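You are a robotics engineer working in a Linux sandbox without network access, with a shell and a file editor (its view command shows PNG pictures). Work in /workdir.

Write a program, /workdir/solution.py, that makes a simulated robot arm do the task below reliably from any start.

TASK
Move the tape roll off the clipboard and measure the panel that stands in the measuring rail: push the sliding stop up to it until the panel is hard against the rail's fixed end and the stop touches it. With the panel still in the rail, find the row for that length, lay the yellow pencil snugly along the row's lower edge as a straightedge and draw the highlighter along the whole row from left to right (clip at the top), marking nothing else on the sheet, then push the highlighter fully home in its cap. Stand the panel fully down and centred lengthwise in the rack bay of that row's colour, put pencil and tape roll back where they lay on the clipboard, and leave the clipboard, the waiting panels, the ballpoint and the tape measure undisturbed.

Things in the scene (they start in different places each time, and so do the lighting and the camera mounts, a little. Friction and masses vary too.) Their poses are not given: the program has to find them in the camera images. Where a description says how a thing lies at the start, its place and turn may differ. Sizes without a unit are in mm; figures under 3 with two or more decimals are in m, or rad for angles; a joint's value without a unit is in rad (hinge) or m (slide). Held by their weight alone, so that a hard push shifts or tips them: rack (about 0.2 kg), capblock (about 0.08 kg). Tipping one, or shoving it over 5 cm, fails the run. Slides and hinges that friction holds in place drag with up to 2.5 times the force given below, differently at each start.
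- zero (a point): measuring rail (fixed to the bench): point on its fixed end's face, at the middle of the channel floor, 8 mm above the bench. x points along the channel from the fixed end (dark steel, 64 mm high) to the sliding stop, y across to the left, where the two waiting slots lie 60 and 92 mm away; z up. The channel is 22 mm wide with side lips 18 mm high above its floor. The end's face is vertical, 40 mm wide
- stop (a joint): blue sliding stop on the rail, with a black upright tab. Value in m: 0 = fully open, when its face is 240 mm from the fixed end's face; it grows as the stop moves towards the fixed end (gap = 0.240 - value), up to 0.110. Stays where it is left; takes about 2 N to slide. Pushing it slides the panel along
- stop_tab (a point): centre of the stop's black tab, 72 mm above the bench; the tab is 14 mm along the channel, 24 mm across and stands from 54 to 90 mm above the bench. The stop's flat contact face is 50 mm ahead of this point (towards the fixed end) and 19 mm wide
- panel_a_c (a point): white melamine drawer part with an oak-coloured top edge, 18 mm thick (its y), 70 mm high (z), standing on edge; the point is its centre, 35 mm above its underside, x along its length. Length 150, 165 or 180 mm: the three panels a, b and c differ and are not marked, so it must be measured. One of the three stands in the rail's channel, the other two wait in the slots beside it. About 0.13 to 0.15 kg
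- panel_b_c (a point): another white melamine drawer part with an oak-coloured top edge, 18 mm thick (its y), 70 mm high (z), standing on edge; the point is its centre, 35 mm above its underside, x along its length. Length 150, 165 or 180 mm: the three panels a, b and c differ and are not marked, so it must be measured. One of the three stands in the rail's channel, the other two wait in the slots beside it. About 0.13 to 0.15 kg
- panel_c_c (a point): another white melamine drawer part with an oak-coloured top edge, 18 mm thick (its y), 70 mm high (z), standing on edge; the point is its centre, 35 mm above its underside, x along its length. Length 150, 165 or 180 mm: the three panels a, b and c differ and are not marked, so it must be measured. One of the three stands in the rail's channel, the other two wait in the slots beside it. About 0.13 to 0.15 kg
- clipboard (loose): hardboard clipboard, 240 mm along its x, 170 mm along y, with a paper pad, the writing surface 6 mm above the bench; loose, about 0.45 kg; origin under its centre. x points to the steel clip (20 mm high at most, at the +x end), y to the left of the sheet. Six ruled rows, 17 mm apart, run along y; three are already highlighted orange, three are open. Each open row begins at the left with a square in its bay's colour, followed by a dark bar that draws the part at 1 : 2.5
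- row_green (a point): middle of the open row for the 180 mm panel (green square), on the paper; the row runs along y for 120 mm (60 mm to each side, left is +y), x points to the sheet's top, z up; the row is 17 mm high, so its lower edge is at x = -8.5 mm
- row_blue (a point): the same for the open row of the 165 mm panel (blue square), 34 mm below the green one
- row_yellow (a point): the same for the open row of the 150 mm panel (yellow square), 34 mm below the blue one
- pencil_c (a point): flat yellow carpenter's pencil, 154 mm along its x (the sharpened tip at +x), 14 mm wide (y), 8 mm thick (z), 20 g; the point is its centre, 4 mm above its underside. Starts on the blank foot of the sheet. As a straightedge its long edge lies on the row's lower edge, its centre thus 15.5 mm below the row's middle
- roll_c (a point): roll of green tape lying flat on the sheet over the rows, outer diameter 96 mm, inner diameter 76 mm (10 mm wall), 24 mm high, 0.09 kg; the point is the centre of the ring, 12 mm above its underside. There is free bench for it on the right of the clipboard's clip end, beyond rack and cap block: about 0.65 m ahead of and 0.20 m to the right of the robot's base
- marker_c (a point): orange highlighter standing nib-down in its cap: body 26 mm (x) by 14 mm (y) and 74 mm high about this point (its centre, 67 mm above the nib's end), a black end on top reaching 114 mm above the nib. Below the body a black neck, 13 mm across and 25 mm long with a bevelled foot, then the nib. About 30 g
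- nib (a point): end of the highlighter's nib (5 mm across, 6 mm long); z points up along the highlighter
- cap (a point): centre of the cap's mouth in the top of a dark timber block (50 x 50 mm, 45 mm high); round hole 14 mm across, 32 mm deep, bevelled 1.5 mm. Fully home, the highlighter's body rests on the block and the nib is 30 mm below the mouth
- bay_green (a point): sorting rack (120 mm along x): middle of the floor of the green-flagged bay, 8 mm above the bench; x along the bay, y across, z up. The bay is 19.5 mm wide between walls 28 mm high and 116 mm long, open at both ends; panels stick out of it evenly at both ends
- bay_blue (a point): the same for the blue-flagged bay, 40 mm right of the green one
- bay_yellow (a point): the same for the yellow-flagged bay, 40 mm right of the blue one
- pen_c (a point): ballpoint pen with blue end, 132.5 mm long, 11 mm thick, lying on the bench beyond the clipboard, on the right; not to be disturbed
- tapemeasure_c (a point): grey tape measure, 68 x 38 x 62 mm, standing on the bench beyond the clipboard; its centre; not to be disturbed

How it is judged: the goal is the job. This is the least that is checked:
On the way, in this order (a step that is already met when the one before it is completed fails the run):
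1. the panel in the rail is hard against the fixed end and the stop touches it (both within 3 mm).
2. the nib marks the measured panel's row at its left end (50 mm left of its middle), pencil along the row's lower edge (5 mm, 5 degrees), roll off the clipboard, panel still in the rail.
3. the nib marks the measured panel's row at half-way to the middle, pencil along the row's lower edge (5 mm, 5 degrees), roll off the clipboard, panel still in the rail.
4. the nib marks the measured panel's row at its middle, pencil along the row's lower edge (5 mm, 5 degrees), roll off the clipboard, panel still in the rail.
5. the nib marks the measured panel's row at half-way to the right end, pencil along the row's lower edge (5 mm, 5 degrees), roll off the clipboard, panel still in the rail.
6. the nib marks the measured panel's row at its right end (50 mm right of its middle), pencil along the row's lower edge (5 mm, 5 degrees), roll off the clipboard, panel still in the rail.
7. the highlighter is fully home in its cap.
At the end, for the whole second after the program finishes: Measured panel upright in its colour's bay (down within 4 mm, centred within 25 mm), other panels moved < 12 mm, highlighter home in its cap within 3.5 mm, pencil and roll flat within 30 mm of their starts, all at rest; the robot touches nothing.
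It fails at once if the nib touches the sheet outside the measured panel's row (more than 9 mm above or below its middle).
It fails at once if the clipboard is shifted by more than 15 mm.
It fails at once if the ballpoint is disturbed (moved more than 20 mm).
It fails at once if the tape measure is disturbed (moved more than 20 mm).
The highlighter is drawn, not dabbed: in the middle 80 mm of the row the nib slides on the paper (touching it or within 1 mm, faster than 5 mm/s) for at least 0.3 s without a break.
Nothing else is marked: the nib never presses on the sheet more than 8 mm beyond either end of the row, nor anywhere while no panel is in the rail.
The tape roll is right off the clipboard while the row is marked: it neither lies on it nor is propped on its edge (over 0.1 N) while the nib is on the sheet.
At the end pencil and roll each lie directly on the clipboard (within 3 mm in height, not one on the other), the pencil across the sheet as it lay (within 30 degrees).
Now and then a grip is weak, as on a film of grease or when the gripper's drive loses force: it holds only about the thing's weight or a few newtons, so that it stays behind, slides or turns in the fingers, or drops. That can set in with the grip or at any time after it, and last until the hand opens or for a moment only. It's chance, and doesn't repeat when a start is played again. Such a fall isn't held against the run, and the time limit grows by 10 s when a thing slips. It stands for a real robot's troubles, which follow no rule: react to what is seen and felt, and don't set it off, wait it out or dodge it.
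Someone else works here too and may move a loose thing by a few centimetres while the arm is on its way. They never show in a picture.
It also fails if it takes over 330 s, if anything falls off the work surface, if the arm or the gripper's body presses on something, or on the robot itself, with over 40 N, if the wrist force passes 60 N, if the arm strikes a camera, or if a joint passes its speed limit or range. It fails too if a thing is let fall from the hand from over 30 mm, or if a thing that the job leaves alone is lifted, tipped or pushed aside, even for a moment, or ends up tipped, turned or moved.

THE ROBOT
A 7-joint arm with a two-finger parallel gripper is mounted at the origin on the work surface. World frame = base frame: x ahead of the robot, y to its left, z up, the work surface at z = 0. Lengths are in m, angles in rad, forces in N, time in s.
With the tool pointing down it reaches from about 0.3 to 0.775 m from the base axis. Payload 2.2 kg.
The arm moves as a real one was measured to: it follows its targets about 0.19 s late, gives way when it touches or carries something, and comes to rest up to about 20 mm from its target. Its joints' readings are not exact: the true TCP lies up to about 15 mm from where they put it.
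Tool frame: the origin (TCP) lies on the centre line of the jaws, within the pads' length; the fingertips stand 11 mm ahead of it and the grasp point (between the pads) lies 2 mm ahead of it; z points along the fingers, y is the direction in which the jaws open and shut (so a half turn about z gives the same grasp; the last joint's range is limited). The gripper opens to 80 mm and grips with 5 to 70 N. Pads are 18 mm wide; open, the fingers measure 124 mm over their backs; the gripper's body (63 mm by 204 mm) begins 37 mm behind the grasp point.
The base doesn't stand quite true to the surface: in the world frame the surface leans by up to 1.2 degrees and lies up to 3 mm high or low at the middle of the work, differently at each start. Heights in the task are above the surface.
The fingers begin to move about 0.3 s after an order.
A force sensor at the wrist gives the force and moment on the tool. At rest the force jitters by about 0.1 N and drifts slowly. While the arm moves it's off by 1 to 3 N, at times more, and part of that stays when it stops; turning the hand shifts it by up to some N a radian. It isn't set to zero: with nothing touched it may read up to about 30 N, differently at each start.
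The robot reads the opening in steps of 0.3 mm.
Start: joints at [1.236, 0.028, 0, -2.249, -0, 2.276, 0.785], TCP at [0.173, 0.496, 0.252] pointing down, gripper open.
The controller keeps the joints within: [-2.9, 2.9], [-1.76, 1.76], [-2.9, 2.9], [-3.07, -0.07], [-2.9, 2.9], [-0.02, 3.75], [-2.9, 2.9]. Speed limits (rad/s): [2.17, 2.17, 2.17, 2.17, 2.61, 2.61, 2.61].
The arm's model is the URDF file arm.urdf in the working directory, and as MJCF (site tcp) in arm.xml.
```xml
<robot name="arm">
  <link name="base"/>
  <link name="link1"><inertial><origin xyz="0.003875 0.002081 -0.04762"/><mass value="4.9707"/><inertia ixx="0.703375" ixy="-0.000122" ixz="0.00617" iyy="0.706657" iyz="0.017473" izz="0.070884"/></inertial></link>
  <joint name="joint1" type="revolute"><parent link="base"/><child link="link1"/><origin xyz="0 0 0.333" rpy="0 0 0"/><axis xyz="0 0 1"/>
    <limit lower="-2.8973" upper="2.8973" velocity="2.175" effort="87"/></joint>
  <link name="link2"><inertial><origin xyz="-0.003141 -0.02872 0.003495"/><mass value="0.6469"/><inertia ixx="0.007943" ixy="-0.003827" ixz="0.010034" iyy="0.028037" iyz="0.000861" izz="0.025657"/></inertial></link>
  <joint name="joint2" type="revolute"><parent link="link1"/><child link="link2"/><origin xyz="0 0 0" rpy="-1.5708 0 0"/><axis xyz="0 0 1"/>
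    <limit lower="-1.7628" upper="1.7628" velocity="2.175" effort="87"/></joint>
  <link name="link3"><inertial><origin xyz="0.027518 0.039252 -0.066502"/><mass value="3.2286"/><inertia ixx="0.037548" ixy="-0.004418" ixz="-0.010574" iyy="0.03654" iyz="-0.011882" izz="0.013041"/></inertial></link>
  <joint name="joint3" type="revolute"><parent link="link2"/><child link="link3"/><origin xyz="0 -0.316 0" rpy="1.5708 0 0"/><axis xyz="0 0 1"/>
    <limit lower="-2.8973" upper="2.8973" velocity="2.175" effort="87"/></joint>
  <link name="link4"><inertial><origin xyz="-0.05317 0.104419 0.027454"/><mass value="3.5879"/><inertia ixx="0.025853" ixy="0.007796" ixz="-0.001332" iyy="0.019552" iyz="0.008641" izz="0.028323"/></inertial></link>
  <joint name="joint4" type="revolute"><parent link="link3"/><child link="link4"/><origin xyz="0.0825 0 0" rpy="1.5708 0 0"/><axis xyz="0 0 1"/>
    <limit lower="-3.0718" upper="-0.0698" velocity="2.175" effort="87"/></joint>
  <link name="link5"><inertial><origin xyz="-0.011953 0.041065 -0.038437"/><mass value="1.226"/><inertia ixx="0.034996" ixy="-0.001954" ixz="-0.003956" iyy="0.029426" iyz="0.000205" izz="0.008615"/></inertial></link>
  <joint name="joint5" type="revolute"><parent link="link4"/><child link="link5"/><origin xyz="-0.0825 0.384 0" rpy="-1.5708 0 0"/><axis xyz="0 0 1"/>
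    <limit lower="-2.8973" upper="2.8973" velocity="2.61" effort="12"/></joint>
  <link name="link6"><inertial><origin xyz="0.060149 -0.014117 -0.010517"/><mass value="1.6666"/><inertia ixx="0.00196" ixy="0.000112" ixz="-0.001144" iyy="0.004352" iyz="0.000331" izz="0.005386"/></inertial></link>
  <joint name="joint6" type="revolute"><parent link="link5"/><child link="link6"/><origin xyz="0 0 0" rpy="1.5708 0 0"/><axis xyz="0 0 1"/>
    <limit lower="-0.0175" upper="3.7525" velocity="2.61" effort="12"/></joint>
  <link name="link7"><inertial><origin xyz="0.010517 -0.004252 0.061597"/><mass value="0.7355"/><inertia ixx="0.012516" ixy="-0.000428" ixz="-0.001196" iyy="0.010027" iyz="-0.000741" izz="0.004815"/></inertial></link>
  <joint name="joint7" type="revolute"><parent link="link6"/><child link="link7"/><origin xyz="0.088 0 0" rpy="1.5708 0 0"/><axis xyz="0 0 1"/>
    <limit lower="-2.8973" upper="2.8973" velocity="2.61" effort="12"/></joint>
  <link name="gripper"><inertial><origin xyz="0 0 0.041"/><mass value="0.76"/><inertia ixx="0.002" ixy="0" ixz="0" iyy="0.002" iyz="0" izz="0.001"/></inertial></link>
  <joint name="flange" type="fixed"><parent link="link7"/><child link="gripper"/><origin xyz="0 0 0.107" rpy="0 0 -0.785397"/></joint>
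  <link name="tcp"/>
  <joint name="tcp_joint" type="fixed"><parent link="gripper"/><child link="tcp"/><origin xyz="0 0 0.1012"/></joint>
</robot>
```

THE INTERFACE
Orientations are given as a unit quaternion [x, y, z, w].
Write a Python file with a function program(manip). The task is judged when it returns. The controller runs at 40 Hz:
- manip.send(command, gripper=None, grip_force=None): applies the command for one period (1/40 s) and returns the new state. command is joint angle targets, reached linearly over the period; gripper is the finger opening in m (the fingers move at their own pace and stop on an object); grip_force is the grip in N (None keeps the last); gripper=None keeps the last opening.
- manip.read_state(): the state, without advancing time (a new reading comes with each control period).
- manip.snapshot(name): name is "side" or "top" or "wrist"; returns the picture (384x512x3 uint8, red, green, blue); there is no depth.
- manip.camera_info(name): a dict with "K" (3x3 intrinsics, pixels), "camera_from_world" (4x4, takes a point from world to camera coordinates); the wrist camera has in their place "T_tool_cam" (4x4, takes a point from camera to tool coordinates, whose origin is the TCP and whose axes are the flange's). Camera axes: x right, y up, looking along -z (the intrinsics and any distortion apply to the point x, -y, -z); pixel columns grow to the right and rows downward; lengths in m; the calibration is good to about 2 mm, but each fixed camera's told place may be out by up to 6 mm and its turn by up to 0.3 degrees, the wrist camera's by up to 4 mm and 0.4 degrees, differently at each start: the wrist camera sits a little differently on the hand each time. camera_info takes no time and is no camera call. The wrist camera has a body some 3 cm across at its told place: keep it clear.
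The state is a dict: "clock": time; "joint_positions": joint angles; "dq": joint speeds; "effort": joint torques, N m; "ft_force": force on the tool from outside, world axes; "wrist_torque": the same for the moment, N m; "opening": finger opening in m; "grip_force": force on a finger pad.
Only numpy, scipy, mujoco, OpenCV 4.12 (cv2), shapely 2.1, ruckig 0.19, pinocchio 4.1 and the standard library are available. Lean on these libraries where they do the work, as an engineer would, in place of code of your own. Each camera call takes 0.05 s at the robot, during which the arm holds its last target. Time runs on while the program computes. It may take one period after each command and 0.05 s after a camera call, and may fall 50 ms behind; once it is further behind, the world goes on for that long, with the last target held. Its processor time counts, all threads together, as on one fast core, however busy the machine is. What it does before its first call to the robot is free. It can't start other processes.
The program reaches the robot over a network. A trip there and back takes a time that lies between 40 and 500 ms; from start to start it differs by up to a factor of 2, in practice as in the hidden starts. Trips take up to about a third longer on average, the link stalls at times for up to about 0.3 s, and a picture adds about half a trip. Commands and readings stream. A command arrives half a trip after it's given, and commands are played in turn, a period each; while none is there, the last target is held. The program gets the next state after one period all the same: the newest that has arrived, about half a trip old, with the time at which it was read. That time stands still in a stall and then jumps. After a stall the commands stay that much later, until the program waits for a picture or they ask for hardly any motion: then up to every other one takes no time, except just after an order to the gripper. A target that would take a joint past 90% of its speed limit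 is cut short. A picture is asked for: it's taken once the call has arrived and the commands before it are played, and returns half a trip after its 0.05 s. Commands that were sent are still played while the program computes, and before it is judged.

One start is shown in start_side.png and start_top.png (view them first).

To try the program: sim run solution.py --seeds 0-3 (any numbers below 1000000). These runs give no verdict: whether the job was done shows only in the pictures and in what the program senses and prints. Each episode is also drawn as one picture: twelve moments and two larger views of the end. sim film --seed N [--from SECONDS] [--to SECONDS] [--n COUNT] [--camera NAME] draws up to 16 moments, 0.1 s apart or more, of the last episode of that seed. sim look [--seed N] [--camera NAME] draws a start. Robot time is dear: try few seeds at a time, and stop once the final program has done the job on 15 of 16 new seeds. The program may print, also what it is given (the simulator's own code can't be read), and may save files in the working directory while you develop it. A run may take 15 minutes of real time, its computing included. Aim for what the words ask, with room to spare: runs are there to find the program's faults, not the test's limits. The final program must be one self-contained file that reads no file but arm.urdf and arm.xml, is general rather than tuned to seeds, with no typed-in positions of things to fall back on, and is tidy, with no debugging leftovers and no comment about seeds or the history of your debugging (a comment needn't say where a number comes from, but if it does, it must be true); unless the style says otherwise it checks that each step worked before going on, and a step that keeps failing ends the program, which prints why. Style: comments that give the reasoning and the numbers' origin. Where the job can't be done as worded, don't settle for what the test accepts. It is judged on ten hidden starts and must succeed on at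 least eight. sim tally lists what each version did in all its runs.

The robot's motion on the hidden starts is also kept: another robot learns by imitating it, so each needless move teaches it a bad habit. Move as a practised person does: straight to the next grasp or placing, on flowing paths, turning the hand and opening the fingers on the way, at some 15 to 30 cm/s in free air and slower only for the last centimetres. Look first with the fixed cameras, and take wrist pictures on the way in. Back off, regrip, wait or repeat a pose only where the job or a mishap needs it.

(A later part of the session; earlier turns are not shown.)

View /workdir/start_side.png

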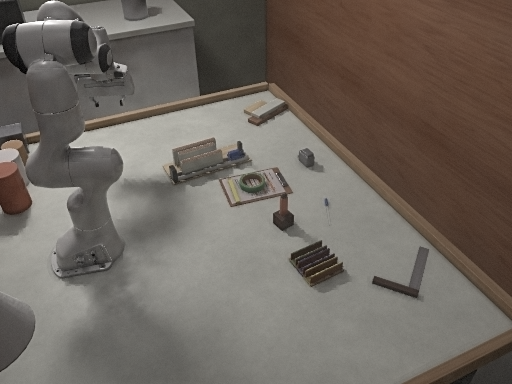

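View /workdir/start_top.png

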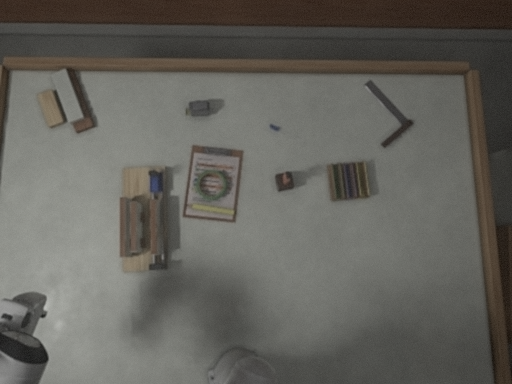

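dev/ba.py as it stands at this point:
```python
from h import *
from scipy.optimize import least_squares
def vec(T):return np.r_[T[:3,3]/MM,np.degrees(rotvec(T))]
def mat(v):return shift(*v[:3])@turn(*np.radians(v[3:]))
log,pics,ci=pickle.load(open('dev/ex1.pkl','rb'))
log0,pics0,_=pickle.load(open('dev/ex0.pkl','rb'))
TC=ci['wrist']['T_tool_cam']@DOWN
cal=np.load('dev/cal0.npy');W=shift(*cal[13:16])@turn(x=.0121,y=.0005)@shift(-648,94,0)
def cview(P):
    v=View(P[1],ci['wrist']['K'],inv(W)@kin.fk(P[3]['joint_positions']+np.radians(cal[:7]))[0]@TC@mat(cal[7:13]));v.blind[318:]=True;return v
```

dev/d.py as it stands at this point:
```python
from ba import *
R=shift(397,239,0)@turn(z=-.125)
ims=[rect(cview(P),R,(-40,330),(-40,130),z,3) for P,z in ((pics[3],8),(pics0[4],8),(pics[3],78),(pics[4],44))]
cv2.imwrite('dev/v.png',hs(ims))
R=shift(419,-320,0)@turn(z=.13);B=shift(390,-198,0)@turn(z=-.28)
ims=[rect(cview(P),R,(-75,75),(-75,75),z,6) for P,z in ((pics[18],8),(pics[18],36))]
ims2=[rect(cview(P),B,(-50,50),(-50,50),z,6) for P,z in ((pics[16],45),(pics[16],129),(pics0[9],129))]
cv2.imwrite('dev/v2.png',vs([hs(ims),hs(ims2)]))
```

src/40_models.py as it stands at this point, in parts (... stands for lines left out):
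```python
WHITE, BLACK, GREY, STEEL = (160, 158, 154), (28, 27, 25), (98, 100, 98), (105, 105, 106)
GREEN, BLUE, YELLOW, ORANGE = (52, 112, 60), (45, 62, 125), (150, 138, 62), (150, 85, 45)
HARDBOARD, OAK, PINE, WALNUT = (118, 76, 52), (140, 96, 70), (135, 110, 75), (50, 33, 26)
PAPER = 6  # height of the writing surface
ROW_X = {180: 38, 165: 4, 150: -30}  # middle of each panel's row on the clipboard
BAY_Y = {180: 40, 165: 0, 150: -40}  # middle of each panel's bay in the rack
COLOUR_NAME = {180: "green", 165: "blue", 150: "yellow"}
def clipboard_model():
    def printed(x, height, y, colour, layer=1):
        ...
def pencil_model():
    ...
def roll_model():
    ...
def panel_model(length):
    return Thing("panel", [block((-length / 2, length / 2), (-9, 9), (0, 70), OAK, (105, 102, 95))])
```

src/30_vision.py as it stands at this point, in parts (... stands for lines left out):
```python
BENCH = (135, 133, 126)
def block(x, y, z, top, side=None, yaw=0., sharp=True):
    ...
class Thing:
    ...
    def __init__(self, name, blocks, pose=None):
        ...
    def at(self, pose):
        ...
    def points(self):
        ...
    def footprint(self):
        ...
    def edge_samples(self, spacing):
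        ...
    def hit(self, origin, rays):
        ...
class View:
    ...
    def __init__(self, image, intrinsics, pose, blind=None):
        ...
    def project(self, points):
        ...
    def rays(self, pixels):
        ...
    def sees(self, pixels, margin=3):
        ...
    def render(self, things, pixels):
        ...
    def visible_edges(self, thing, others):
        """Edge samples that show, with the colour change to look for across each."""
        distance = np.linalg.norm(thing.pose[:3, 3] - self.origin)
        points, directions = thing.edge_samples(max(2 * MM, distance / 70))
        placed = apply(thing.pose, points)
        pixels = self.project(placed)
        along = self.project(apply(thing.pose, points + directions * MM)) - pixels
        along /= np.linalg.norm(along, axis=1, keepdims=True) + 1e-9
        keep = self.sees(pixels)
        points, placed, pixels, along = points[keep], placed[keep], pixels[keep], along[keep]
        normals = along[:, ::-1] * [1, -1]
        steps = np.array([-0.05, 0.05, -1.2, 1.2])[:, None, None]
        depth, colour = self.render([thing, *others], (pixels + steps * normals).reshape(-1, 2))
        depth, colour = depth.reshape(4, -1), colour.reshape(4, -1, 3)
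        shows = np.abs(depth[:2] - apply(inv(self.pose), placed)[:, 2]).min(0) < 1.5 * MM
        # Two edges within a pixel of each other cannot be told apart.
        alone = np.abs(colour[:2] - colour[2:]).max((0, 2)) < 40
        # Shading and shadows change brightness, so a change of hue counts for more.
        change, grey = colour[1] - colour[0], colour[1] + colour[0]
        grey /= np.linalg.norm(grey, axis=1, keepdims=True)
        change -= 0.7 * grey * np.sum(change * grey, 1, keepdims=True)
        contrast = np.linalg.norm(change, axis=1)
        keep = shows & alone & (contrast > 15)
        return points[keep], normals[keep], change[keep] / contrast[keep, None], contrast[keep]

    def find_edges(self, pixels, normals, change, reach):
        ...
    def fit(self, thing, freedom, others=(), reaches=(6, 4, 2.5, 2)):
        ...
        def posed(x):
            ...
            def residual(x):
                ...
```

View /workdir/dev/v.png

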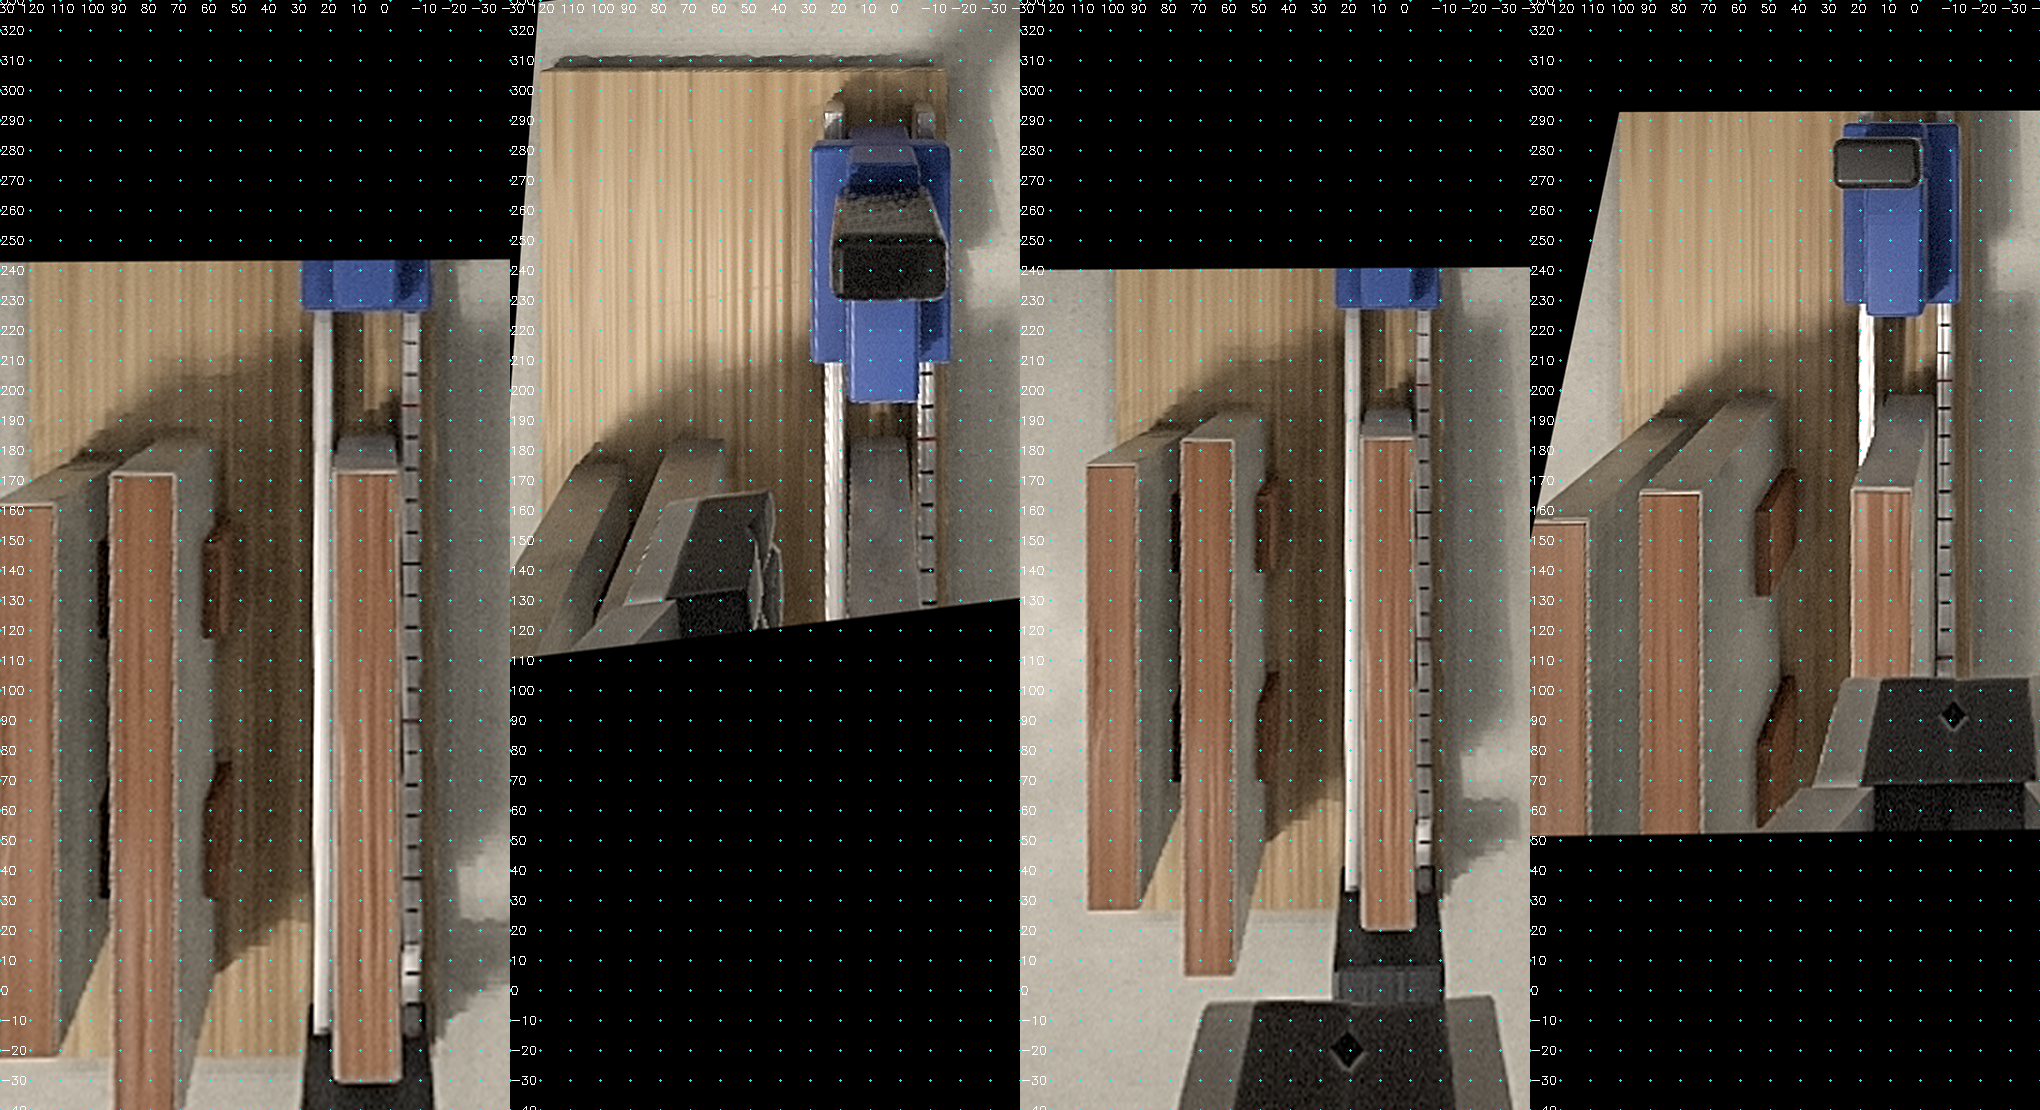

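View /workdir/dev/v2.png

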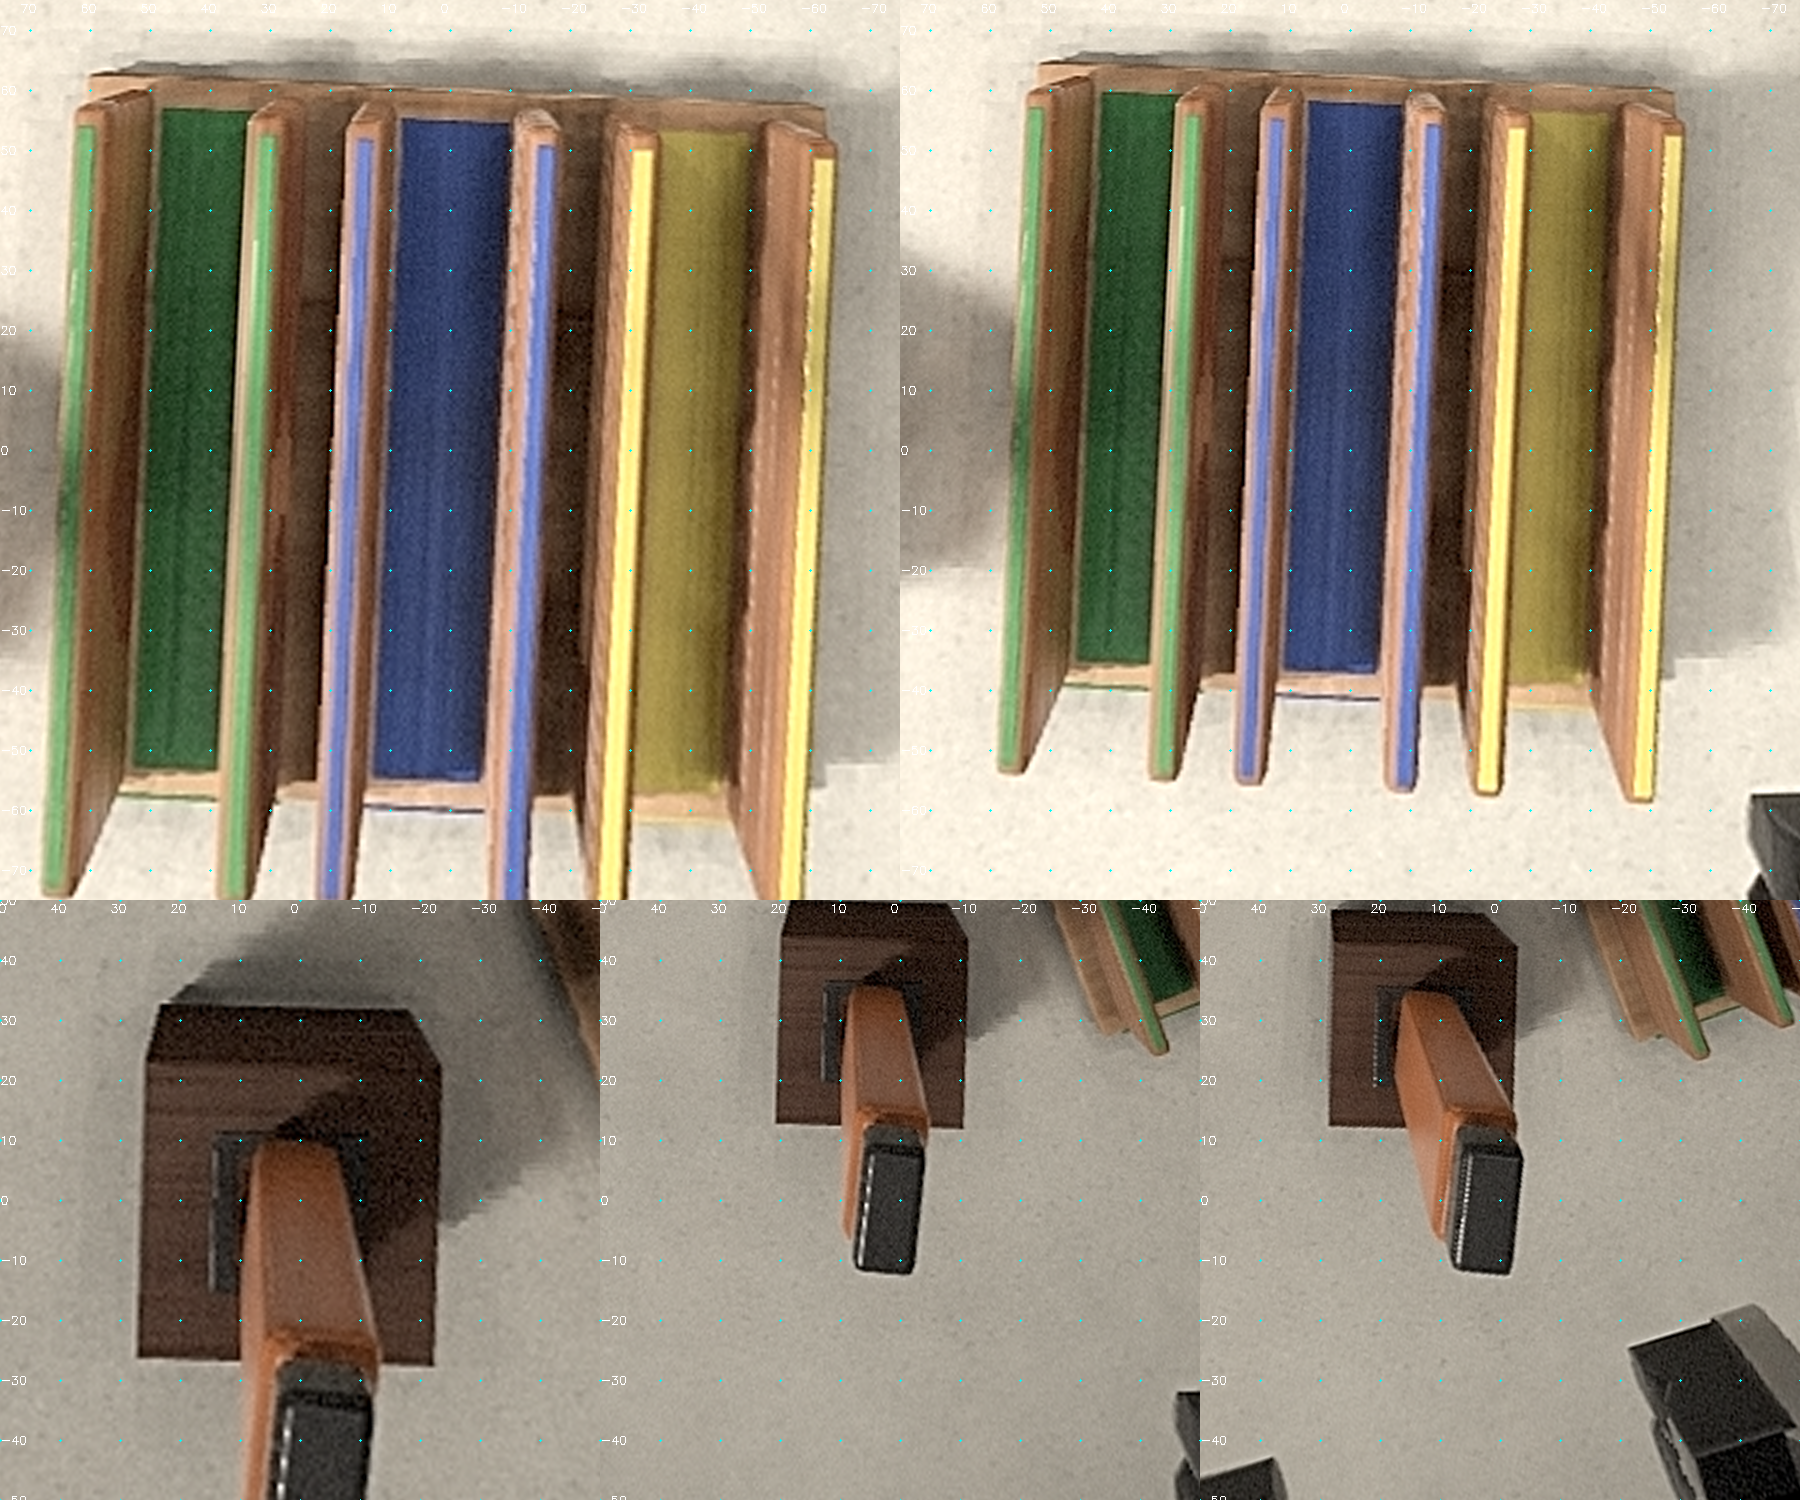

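```bash
cd /workdir; cat >> src/40_models.py <<'E'

def rail_model():
    """Origin on the bench, under the middle of the fixed end's face."""
    return Thing("rail", [block((-20, 310), (-21, 116), (0, 8), PINE),
                          block((-14, 0), (-20, 20), (8, 64), (50, 50, 50), BLACK),
                          block((0, 304), (11, 16), (8, 26), (165, 163, 160), GREY, sharp=False),
                          block((0, 304), (-16, -11), (8, 26), (165, 163, 160), GREY, sharp=False)])


def stop_model():
    """Origin on the bench, under the middle of the contact face."""
    return Thing("stop", [block((0, 64), (-9.5, 9.5), (9, 54), BLUE),
                          block((0, 62), (-20, 20), (27, 32), BLUE),
                          block((43, 57), (-12, 12), (54, 90), (40, 40, 38))])


def rack_model():
    wood, shade = (135, 100, 72), (92, 62, 42)
    blocks = [block((-60, 60), (-61, 61), (0, 8), (112, 80, 56))]
    stripes = ((78, 135, 78), (80, 92, 160), (190, 175, 88))
    floors = ((36, 72, 38), (36, 46, 92), (105, 96, 44))
    for y, stripe, floor in zip(BAY_Y.values(), stripes, floors):
        blocks.append(block((-55, 55), (y - 9, y + 9), (8, 8.1), floor))
        for side in (-1, 1):
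            blocks += [block((-58, 58), sorted(y + side * np.array([9.75, 14.75])), (8, 34.5), wood, shade),
                       block((-56, 56), sorted(y + side * np.array([11.7, 14.5])), (35.9, 36), stripe)]
    return Thing("rack", blocks)


def cap_block_model():
    return Thing("cap block", [block((-25, 25), (-25, 25), (0, 45), WALNUT, (36, 25, 20)),
                               block((-13, 13), (-13, 13), (45, 45.2), (32, 32, 32), sharp=False)])


def highlighter_model():
    """Origin at the nib's end."""
    return Thing("highlighter", [block((-13, 13), (-7, 7), (30, 104), (135, 72, 40)),
                                 block((-10.5, 10.5), (-5.5, 5.5), (104, 114), (40, 40, 40)),
                                 block((-5.5, 5.5), (-5.5, 5.5), (6, 30), BLACK, sharp=False),
                                 block((-2.2, 2.2), (-2.2, 2.2), (0, 6), ORANGE, sharp=False)])

E
cat > dev/d.py <<'E'
from ba import *
R=shift(397,239,0)@turn(z=-.125)@shift(-3,7,0)
rail=rail_model().at(R);stop=stop_model().at(R@shift(230));pa=panel_model(165).at(R@shift(105,0,8));pb=panel_model(180).at(R@shift(97,60,8));pc=panel_model(150).at(R@shift(104,92,8))
G=[rail,stop,pa,pb,pc];ims=[]
for P in pics[3:6]+pics0[3:6]:
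    v=cview(P);ts=[t.at(t.pose) for t in G]
    for t in ts:
        s=v.fit(t,[2,2,.5,.1,.1,.5],[o for o in ts if o is not t],(5,3,2));print(t.name,round(s,2),pp(inv(R)@t.pose))
    ims.append(show(v,ts,1.3))
cv2.imwrite('dev/v.png',vs([hs(ims[:3]),hs(ims[3:])]))
G=[rack_model().at(shift(419,-320,0)@turn(z=.095)),cap_block_model().at(shift(390,-198,0)@turn(z=-.3)@shift(-1.5,1,0))];G.append(highlighter_model().at(G[1].pose@shift(z=15)));ims=[]
for P in pics[16:20]+pics0[9:11]:
    v=cview(P);ts=[t.at(t.pose) for t in G]
    for t in ts:
        s=v.fit(t,[3,3,3,1,1,3],[o for o in ts if o is not t],(5,3,2));print(t.name,round(s,2),pp(t.pose))
    ims.append(show(v,ts,1.3))
cv2.imwrite('dev/v2.png',vs([hs(ims[:3]),hs(ims[3:])]))
E
python3 dev/d.py
```

View /workdir/dev/v.png

View /workdir/dev/v2.png

```text
rail 0.55 [ 0.46 -0.2  -0.05 -0.01  0.   -0.11]
stop 0.5 [230.02   0.61   0.    -0.     0.    -0.01]
panel 0.64 [105.25   1.59   7.98  -0.    -0.     0.27]
panel 0.34 [96.84 61.28  7.97 -0.01 -0.    0.2 ]
panel 0.4 [103.88  91.84   7.94   0.    -0.01   0.13]
rail 0.33 [-0.   -0.95 -0.08 -0.01  0.01 -0.13]
stop 0.43 [229.79   1.19   0.     0.    -0.    -0.08]
panel 0.31 [104.61   1.05   8.01  -0.01  -0.     0.01]
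panel 0.25 [96.17 60.85  8.05 -0.   -0.01  0.07]
panel 0.6 [103.08  92.79   8.06  -0.    -0.01   0.07]
rail 0.72 [ 0.48 -0.88 -0.06 -0.   -0.   -0.18]
stop 0.0 [230.   0.   0.   0.   0.  -0.]
panel 0.4 [106.11   0.68   7.96  -0.01  -0.     0.35]
panel 0.37 [97.52 60.53  7.98 -0.   -0.    0.18]
panel 0.84 [104.69  92.33   7.98  -0.     0.     0.02]
rail 0.35 [ 0.35 -0.15 -0.03 -0.   -0.   -0.15]
stop 0.0 [230.   0.   0.   0.   0.  -0.]
panel 0.4 [104.17   0.93   7.92  -0.    -0.     0.43]
panel 0.29 [96.01 59.83  7.92  0.   -0.   -0.41]
panel 0.35 [104.04  91.52   7.87   0.    -0.01   0.08]
rail 0.43 [ 0.57 -1.89 -0.09 -0.    0.01 -0.08]
stop 0.28 [231.09   0.23  -0.07   0.02   0.01  -0.44]
panel 0.0 [105.   0.   8.   0.   0.  -0.]
panel 0.0 [97. 60.  8.  0.  0. -0.]
panel 0.0 [104.01  92.01   8.     0.    -0.     0.  ]
rail 0.71 [ 0.97 -1.    0.08 -0.01 -0.   -0.43]
stop 0.0 [230.   0.   0.   0.   0.  -0.]
panel 0.34 [104.51  -1.12   8.01   0.01  -0.    -0.32]
panel 0.42 [96.98 60.26  8.    0.   -0.    0.13]
panel 0.82 [104.14  92.2    8.     0.    -0.    -0.02]
rack 0.5 [ 417.74 -319.47   -1.2    -1.13    0.33    4.68]
cap block 0.98 [ 388.09 -195.62   -1.4     0.02   -0.18  -17.69]
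highlighter 0.66 [ 387.45 -195.01   13.78    0.25    0.37  -18.78]
rack 0.68 [ 418.71 -319.19    1.09   -1.73   -0.27    4.85]
cap block 1.0 [ 388.27 -195.85   -1.02    0.04   -0.11  -17.65]
highlighter 0.64 [ 387.88 -195.43   15.03   -0.53    0.04  -21.91]
rack 0.69 [ 419.   -318.64    1.06   -0.66   -0.35    4.91]
cap block 1.0 [ 388.68 -195.82   -0.47   -0.09   -0.02  -17.5 ]
highlighter 0.0 [ 388.86 -196.6    15.      0.      0.    -17.19]
rack 0.63 [ 418.27 -319.      0.68   -0.39   -0.11    4.87]
cap block 1.0 [ 388.52 -196.02   -0.65   -0.07    0.07  -17.25]
highlighter 0.0 [ 388.86 -196.6    15.      0.      0.    -17.19]
rack 0.47 [ 417.58 -319.95   -2.13   -1.09    0.35    4.76]
cap block 1.0 [ 387.99 -195.79   -1.56   -0.1    -0.16  -17.25]
highlighter 0.69 [ 387.97 -195.36   13.54    0.09   -0.09  -16.05]
rack 0.69 [ 418.61 -319.15    0.85   -1.39   -0.36    4.83]
cap block 1.0 [ 388.28 -195.89   -0.97    0.02   -0.14  -17.74]
highlighter 0.61 [ 387.56 -195.28   14.96   -0.67    0.06  -22.08]
```

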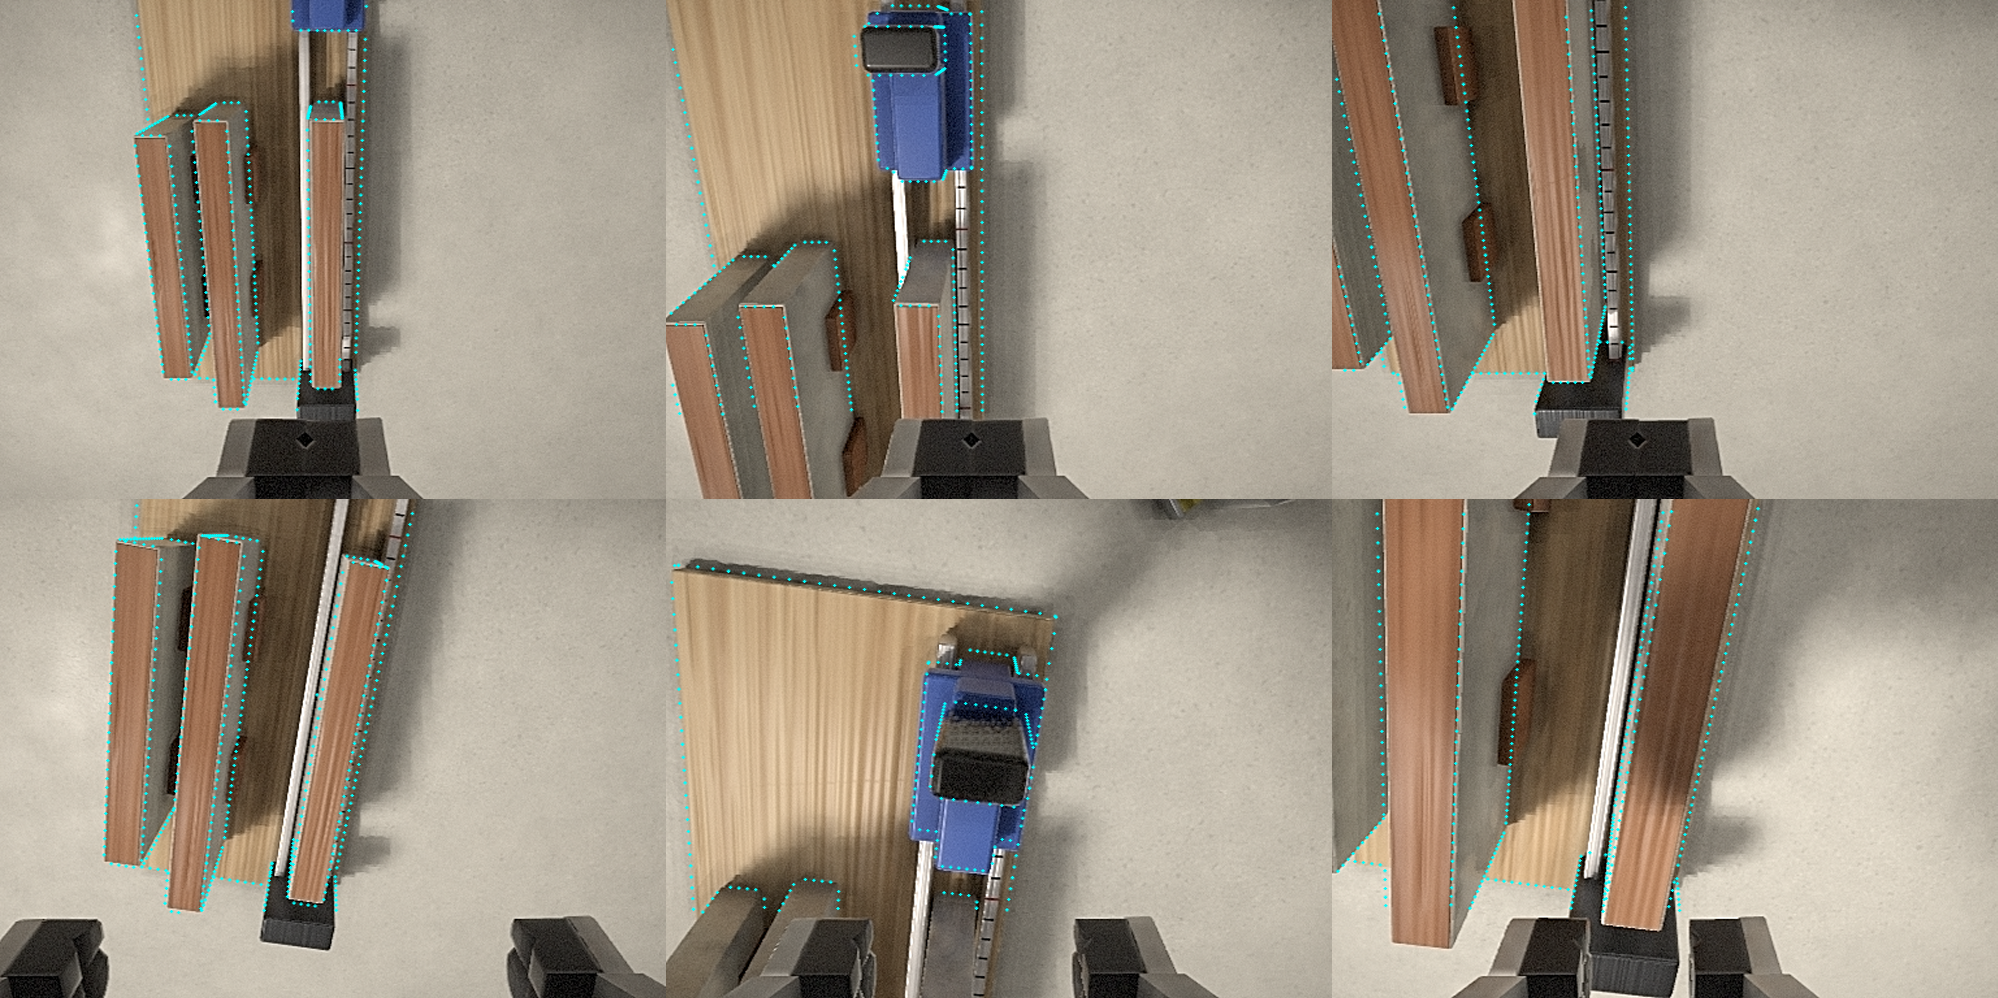

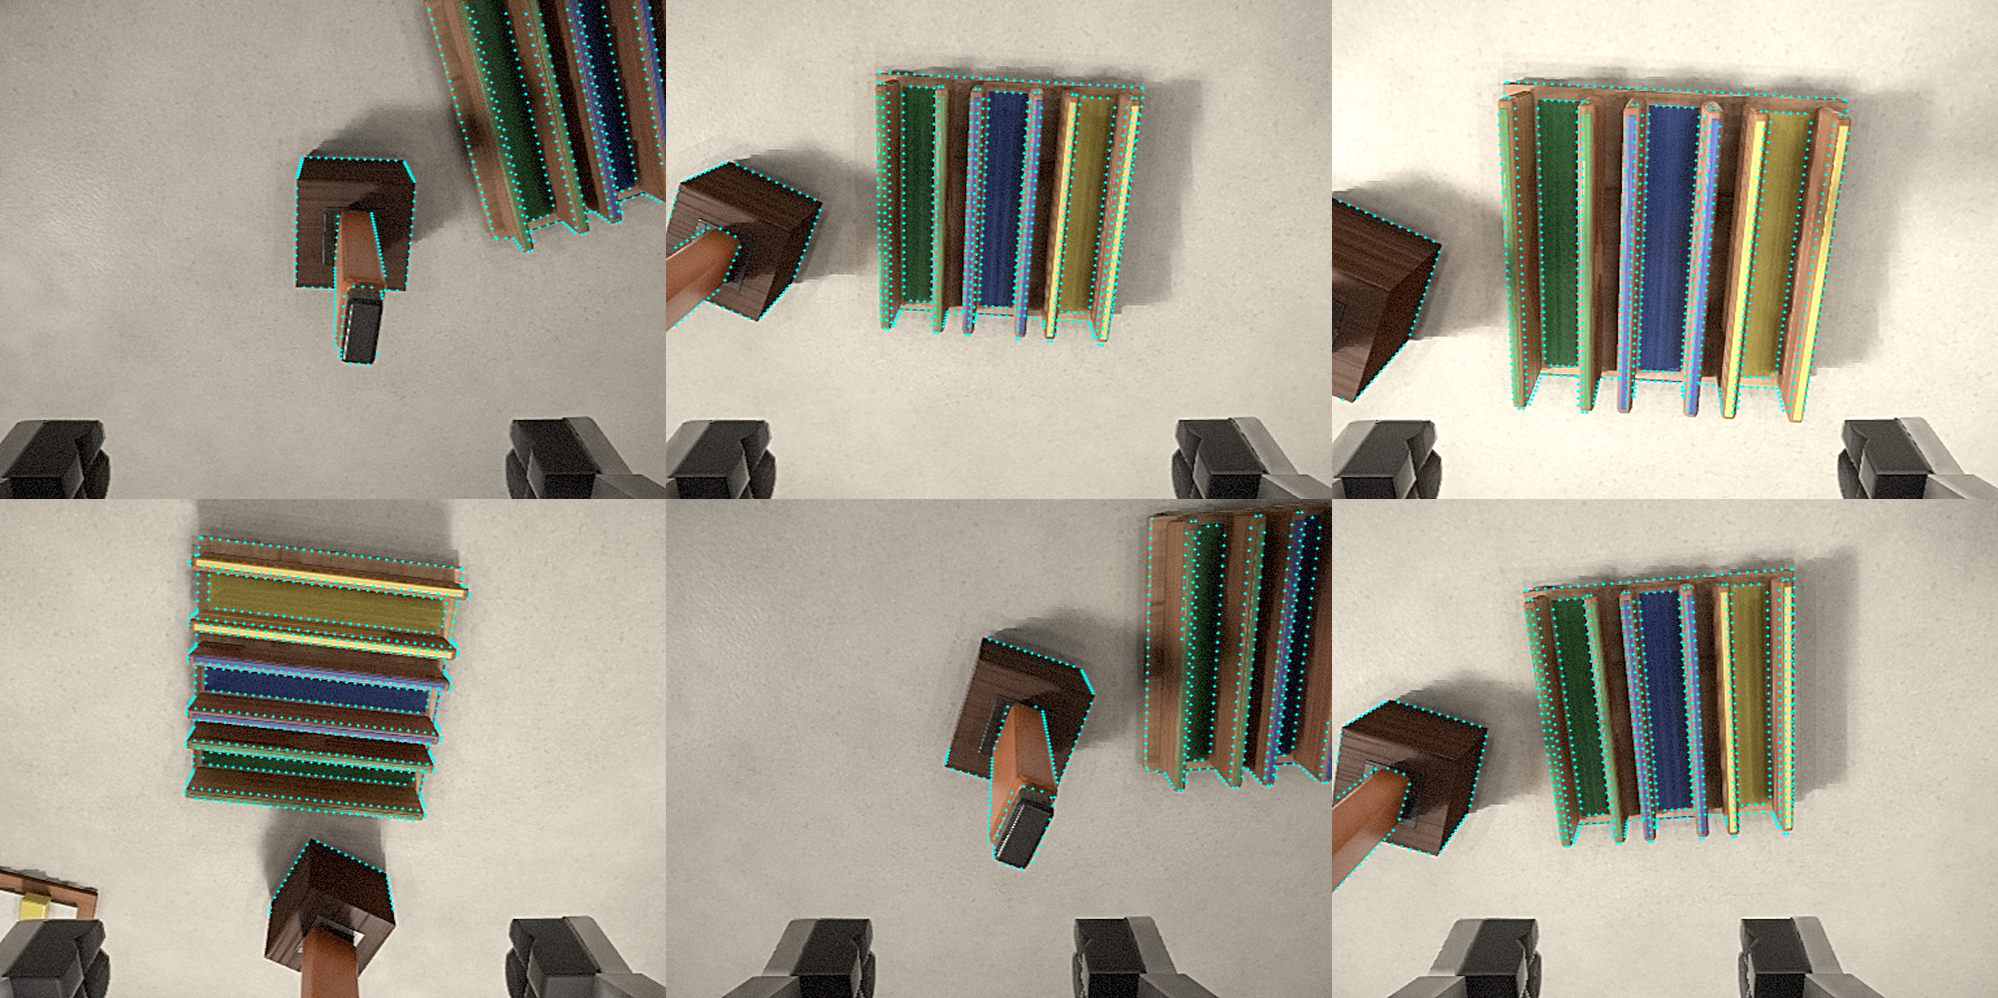

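```bash
cd /workdir; python3 - <<'E'
s=open('src/40_models.py').read()
s=s.replace('''    return Thing("panel", [block((-length / 2, length / 2), (-9, 9), (0, 70), OAK, (105, 102, 95))])''','''    """The oak strip stops just short of the white faces, which outlines it sharply."""
    half = length / 2
    return Thing("panel", [block((-half, half), (-9, 9), (0, 70), (150, 146, 138), (118, 115, 108), sharp=False),
                           block((0.6 - half, half - 0.6), (-8.4, 8.4), (70, 70.1), OAK)])''')
s=s.replace("(9, 54), BLUE","(9, 48), BLUE").replace("(54, 90), (40","(48, 90), (40")
open('src/40_models.py','w').write(s)
s=open('src/30_vision.py').read()
s=s.replace("-1.2, 1.2]","-0.7, 0.7]")
open('src/30_vision.py','w').write(s)
E
cat > dev/d.py <<'E'
from ba import *
R=shift(397,239,0)@turn(z=-.126)@shift(-2.6,7,0)
C=shift(647.95,-93.93,0)@turn(z=cal[16]);C=inv(W)@shift(*cal[13:16])@turn(x=.0121,y=.0005)@turn(z=cal[16])
G=[rail_model().at(R),stop_model().at(R@shift(230)),panel_model(165).at(R@shift(105,0,8)),panel_model(180).at(R@shift(97,60,8)),panel_model(150).at(R@shift(104,92,8)),
 clipboard_model().at(C),roll_model().at(C@shift(3.5,-5,6)),pencil_model().at(C@shift(-92.5,-4,6)@turn(z=1.585)),
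 rack_model().at(shift(418.6,-319,0)@turn(z=.084)),cap_block_model().at(shift(388.3,-195.8,0)@turn(z=-.306)),highlighter_model().at(shift(388.3,-195.8,15)@turn(z=-.32))]
PS=pics[3:20]+pics0[3:12];FK=[P[3]['joint_positions'] for P in PS];K0=ci['wrist']['K']
G0=[t.pose.copy() for t in G];nb=[len(t.low) if t.name!='tape roll' else 2 for t in G];o=np.r_[0,np.cumsum(nb)]*6+17+6*len(G)+6*len(PS)
x=np.zeros(o[-1]);x[:13]=cal[:13]
sig=np.r_[[1]*7,3,3,3,.3,.3,.3,.03,.01,3,3,np.tile([3,3,3,.03,.03,2],len(G)),np.tile([.15,.15,.15,.02,.02,.02],len(PS)),[.5]*(o[-1]-o[0])]
# all things share the bench's height
def tp(x,i):d=x[17+6*i:23+6*i].copy();d[2]=x[19];return G0[i]@mat(d)
def vp(x,k):a=17+6*len(G)+6*k;return inv(W)@kin.fk(FK[k]+np.radians(x[:7]))[0]@TC@mat(x[7:13])@mat(x[a:a+6])
def proj(x,V,P):
    p=apply(inv(V),P);p=p[:,:2]/p[:,2:];p=p*(1+x[13]*(p**2).sum(1,keepdims=True));return p*K0[0,0]*(1+x[14])+K0[:2,2]+x[15:17]
def pts(x,i,pt,b,u):
    d=x[o[i]:o[i+1]].reshape(-1,6)[b%nb[i]]*MM;return apply(tp(x,i),pt+np.einsum('nij,nj->ni',G[i].axes[b],d[:,:3]*(1-u)+d[:,3:]*u))
for it,reach in enumerate((4,3,2.5,2)):
    obs=[]
    for k,P in enumerate(PS):
        v=cview(P);v.pose=vp(x,k);v.origin=v.pose[:3,3]
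        for i,t in enumerate(G):t.pose=tp(x,i)
        for i,t in enumerate(G):
            if not v.sees(v.project(t.points())).any() or apply(inv(v.pose),t.points())[:,2].min()<.03:continue
            pt,n,ch,con=v.visible_edges(t,[a for a in G if a is not t])
            if len(pt)<8:continue
            u=(pt@t.axes-t.low[:,None])/(t.high-t.low)[:,None];on=(np.abs(np.abs(u-.5)-.5)<1e-6).sum(2)*(np.abs(u-.5)<.50001).all(2);b=on.argmax(0);u=u[b,np.arange(len(b))]
            px=proj(x,v.pose,pts(x,i,pt,b,u));d,s=v.find_edges(px,n,ch,reach);obs.append((k,i,pt,b,u,n,(px*n).sum(1)+d,np.clip(s/con*2.5-.25,0,1)))
    def res(x):
        V=[vp(x,k) for k in range(len(PS))]
        return np.concatenate([(proj(x,V[k],pts(x,i,pt,b,u))*n).sum(1)-f for k,i,pt,b,u,n,f,w in obs])
    w0=np.concatenate([a[-1] for a in obs]);r=res(x);J=np.array([(res(x+1e-4*e)-r)/1e-4 for e in np.eye(len(x))]).T
    for _ in range(5):
        r=res(x);w=w0/(1+(r/.5)**2);x-=np.linalg.solve(J.T*w@J+np.diag(sig**-2),J.T@(w*r)+x/sig**2)
    print(np.median(np.abs(r)),x[:13],x[13:17].tolist())
print(pp(TC@mat(x[7:13])));print(x[17+6*len(G):o[0]].reshape(-1,6).std(0))
for i,t in enumerate(G):
    print(t.name,pp(tp(x,i)),np.median(np.abs(r[np.concatenate([np.full(len(a[2]),a[1]) for a in obs])==i])).round(2))
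    for b in range(nb[i]):
        d=x[o[i]:o[i+1]].reshape(-1,6)[b]
        if np.abs(d).max()>.2:print('   ',np.c_[t.low[b],t.high[b]].ravel()*1e3,d[[0,3,1,4,2,5]].round(1))
E
time python3 dev/d.py
```

```text
0.1763305043923964 [-0.3   0.13  0.31  0.    1.31 -1.29 -2.33 -1.58 -1.35 -0.85 -0.04  0.35 -0.07] [0.00041750088240606457, 0.0007896807173317977, 0.04020040218600872, 1.3121314768119827]
0.16286881807774023 [-0.29  0.07  0.3  -0.08  1.31 -1.28 -2.33 -1.57 -1.38 -1.04 -0.01  0.34 -0.08] [0.001385870765476068, 0.0007097327237165215, -0.025348879672376777, 0.9568923023362748]
0.1600536616769972 [-0.29  0.04  0.3  -0.11  1.31 -1.27 -2.32 -1.57 -1.38 -1.09 -0.    0.34 -0.08] [0.0017444998655765096, 0.0006198810875835564, -0.02744253738980222, 0.8630944815955014]
0.15952295509755743 [-0.29  0.04  0.31 -0.11  1.31 -1.27 -2.32 -1.57 -1.39 -1.05 -0.    0.34 -0.08] [0.0016904080940754486, 0.0005719027662961966, -0.02333593804566729, 0.891643342545623]
[ 75.2    3.43 -81.54 -19.83   0.32  89.82]
[0.1  0.07 0.19 0.01 0.01 0.  ]
rail [393.05 244.17   1.31  -0.     0.    -7.37] 0.44
    [-20. 310. -21. 116.   0.   8.] [ 0.2 -0.  -0.6 -0.5  0.1 -0.1]
    [-14.   0. -20.  20.   8.  64.] [ 0.1 -0.2  1.1 -0.1  0.  -0. ]
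stop [621.01 216.89   1.31   0.     0.    -7.2 ] 0.58
    [  0.  62. -20.  20.  27.  32.] [-0.1 -0.1 -0.2  0.4  0.   0.3]
    [ 43.  57. -12.  12.  48.  90.] [ 0.5 -0.4  0.2 -0.4 -0.  -0.3]
panel [497.02 231.9    9.31  -0.    -0.    -6.94] 0.18
    [-81.9  81.9  -8.4   8.4  70.   70.1] [ 0.2 -0.3  0.3 -0.4  0.  -0.5]
panel [496.55 292.27   9.31   0.     0.    -7.04] 0.17
    [-89.4  89.4  -8.4   8.4  70.   70.1] [ 0.4 -0.5  0.4 -0.5  0.  -0.3]
panel [507.44 323.24   9.31   0.    -0.    -6.93] 0.13
    [-74.4  74.4  -8.4   8.4  70.   70.1] [ 0.4 -0.5  0.2 -0.3  0.  -0.2]
clipboard [645.31 -93.86   1.31  -0.01  -0.    -5.56] 0.09
    [-120.  120.  -85.   85.    0.    4.] [-0.7 -1.3 -0.3 -0.6  0.3 -1.3]
    [-112.   94.  -75.   75.    4.    6.] [ 0.5 -0.6 -0.3 -0.3  0.5  0. ]
    [ 36.4   39.6  -24.    48.     6.     6.02] [-0.1  0.2  0.   0.   0.   0.1]
    [50.5  59.5  53.   62.    6.    6.02] [ 0.1 -0.   0.6 -0.   0.   0.2]
    [ 50.5   59.5  -60.    53.     6.     6.02] [ 0.   0.  -0.3 -0.   0.   0.1]
    [16.5  25.5  53.   62.    6.    6.02] [0.  0.1 0.6 0.1 0.  0.1]
    [ 16.5   25.5  -60.    53.     6.     6.02] [ 0.   0.1 -0.4 -0.   0.   0. ]
    [-17.5   -8.5   53.    62.     6.     6.02] [-0.   0.2  0.6  0.1  0.   0.1]
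    [-17.5   -8.5  -60.    53.     6.     6.02] [-0.   0.2 -0.4 -0.   0.  -0. ]
    [72.7  75.3  10.   60.    6.    6.02] [-0.1  0.1 -0.  -0.   0.   0.2]
    [-57.3  -54.7  -30.    60.     6.     6.02] [-0.1  0.3 -0.  -0.   0.  -0. ]
    [-64.3  -61.7    0.    60.     6.     6.02] [-0.2  0.4 -0.  -0.   0.  -0.1]
tape roll [648.58 -99.05   7.31  -0.01  -0.01  -5.97] 0.32
    [40.  47.7 -7.5  7.5  0.  24. ] [-0.3 -0.6  0.2 -0.3  0.2 -0.5]
    [38.  40.  -6.3  6.3  0.  24. ] [-0.4 -0.  -0.  -0.   0.2 -0.3]
pencil [554.65 -87.29   7.31  -0.    -0.    85.18] 0.47
    [-77.  57.  -7.   7.   0.   8.] [ 0.3  0.4 -0.   0.1  0.4 -0.3]
    [57.  71.  -4.7  4.7  1.   7. ] [-0.3 -0.4  0.3 -0.4  0.2 -0.2]
    [71.  77.  -1.7  1.7  2.8  5.2] [ 0.   0.   0.2 -0.2 -0.  -0. ]
rack [ 416.04 -317.27    1.31   -0.02    0.      4.95] 0.23
    [-60.  60. -61.  61.   0.   8.] [-0.5 -0.1 -1.2 -0.8  0.3 -0.2]
    [-55.   55.   31.   49.    8.    8.1] [-0.1  0.1 -0.5 -0.3  0.   0.1]
    [-58.    58.    25.25  30.25   8.    34.5 ] [ 0.3 -0.4  0.2 -0.1 -0.  -0.3]
    [-56.   56.   25.5  28.3  35.9  36. ] [-0.   0.   0.3 -0.2  0.  -0.1]
    [-58.    58.    49.75  54.75   8.    34.5 ] [ 0.6 -0.6  0.9  0.6 -0.   0.9]
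    [-56.   56.   51.7  54.5  35.9  36. ] [ 0.   0.   0.1  0.2  0.  -0.4]
    [-55.   55.   -9.    9.    8.    8.1] [-0.   0.  -0.7 -0.2  0.  -0. ]
    [-58.    58.   -14.75  -9.75   8.    34.5 ] [ 0.2  0.2  0.8 -0.  -0.  -0.3]
    [-56.   56.  -14.5 -11.7  35.9  36. ] [-0.   0.   0.1 -0.1  0.  -0.4]
    [-58.    58.     9.75  14.75   8.    34.5 ] [ 0.5 -0.3  1.   1.1 -0.   0.4]
    [-56.   56.   11.7  14.5  35.9  36. ] [ 0.   0.   0.  -0.2  0.   0.7]
    [-55.   55.  -49.  -31.    8.    8.1] [-0.2  0.5 -0.9 -0.8  0.   0.3]
    [-58.    58.   -54.75 -49.75   8.    34.5 ] [ 0.5 -0.4  0.3 -0.8  0.   0.5]
    [-56.   56.  -54.5 -51.7  35.9  36. ] [ 0.   0.   0.   0.   0.  -0.3]
    [-58.    58.   -30.25 -25.25   8.    34.5 ] [ 0.  -0.4  1.8 -0.3 -0.   1.2]
cap block [ 385.78 -194.89    1.31   -0.01    0.    -17.34] 0.12
    [-25.  25. -25.  25.   0.  45.] [ 0.1 -0.2  0.2 -0.2 -0.6 -0.4]
highlighter [ 385.97 -194.74   16.31    0.      0.    -21.87] 0.35
    [-13.  13.  -7.   7.  30. 104.] [ 0.7 -1.1  0.6 -0.5 -0.1 -0. ]
    [-10.5  10.5  -5.5   5.5 104.  114. ] [ 0.4 -0.1  0.6 -0.6 -0.  -0.4]

real	0m24.295s
user	0m29.005s
sys	0m1.254s
```

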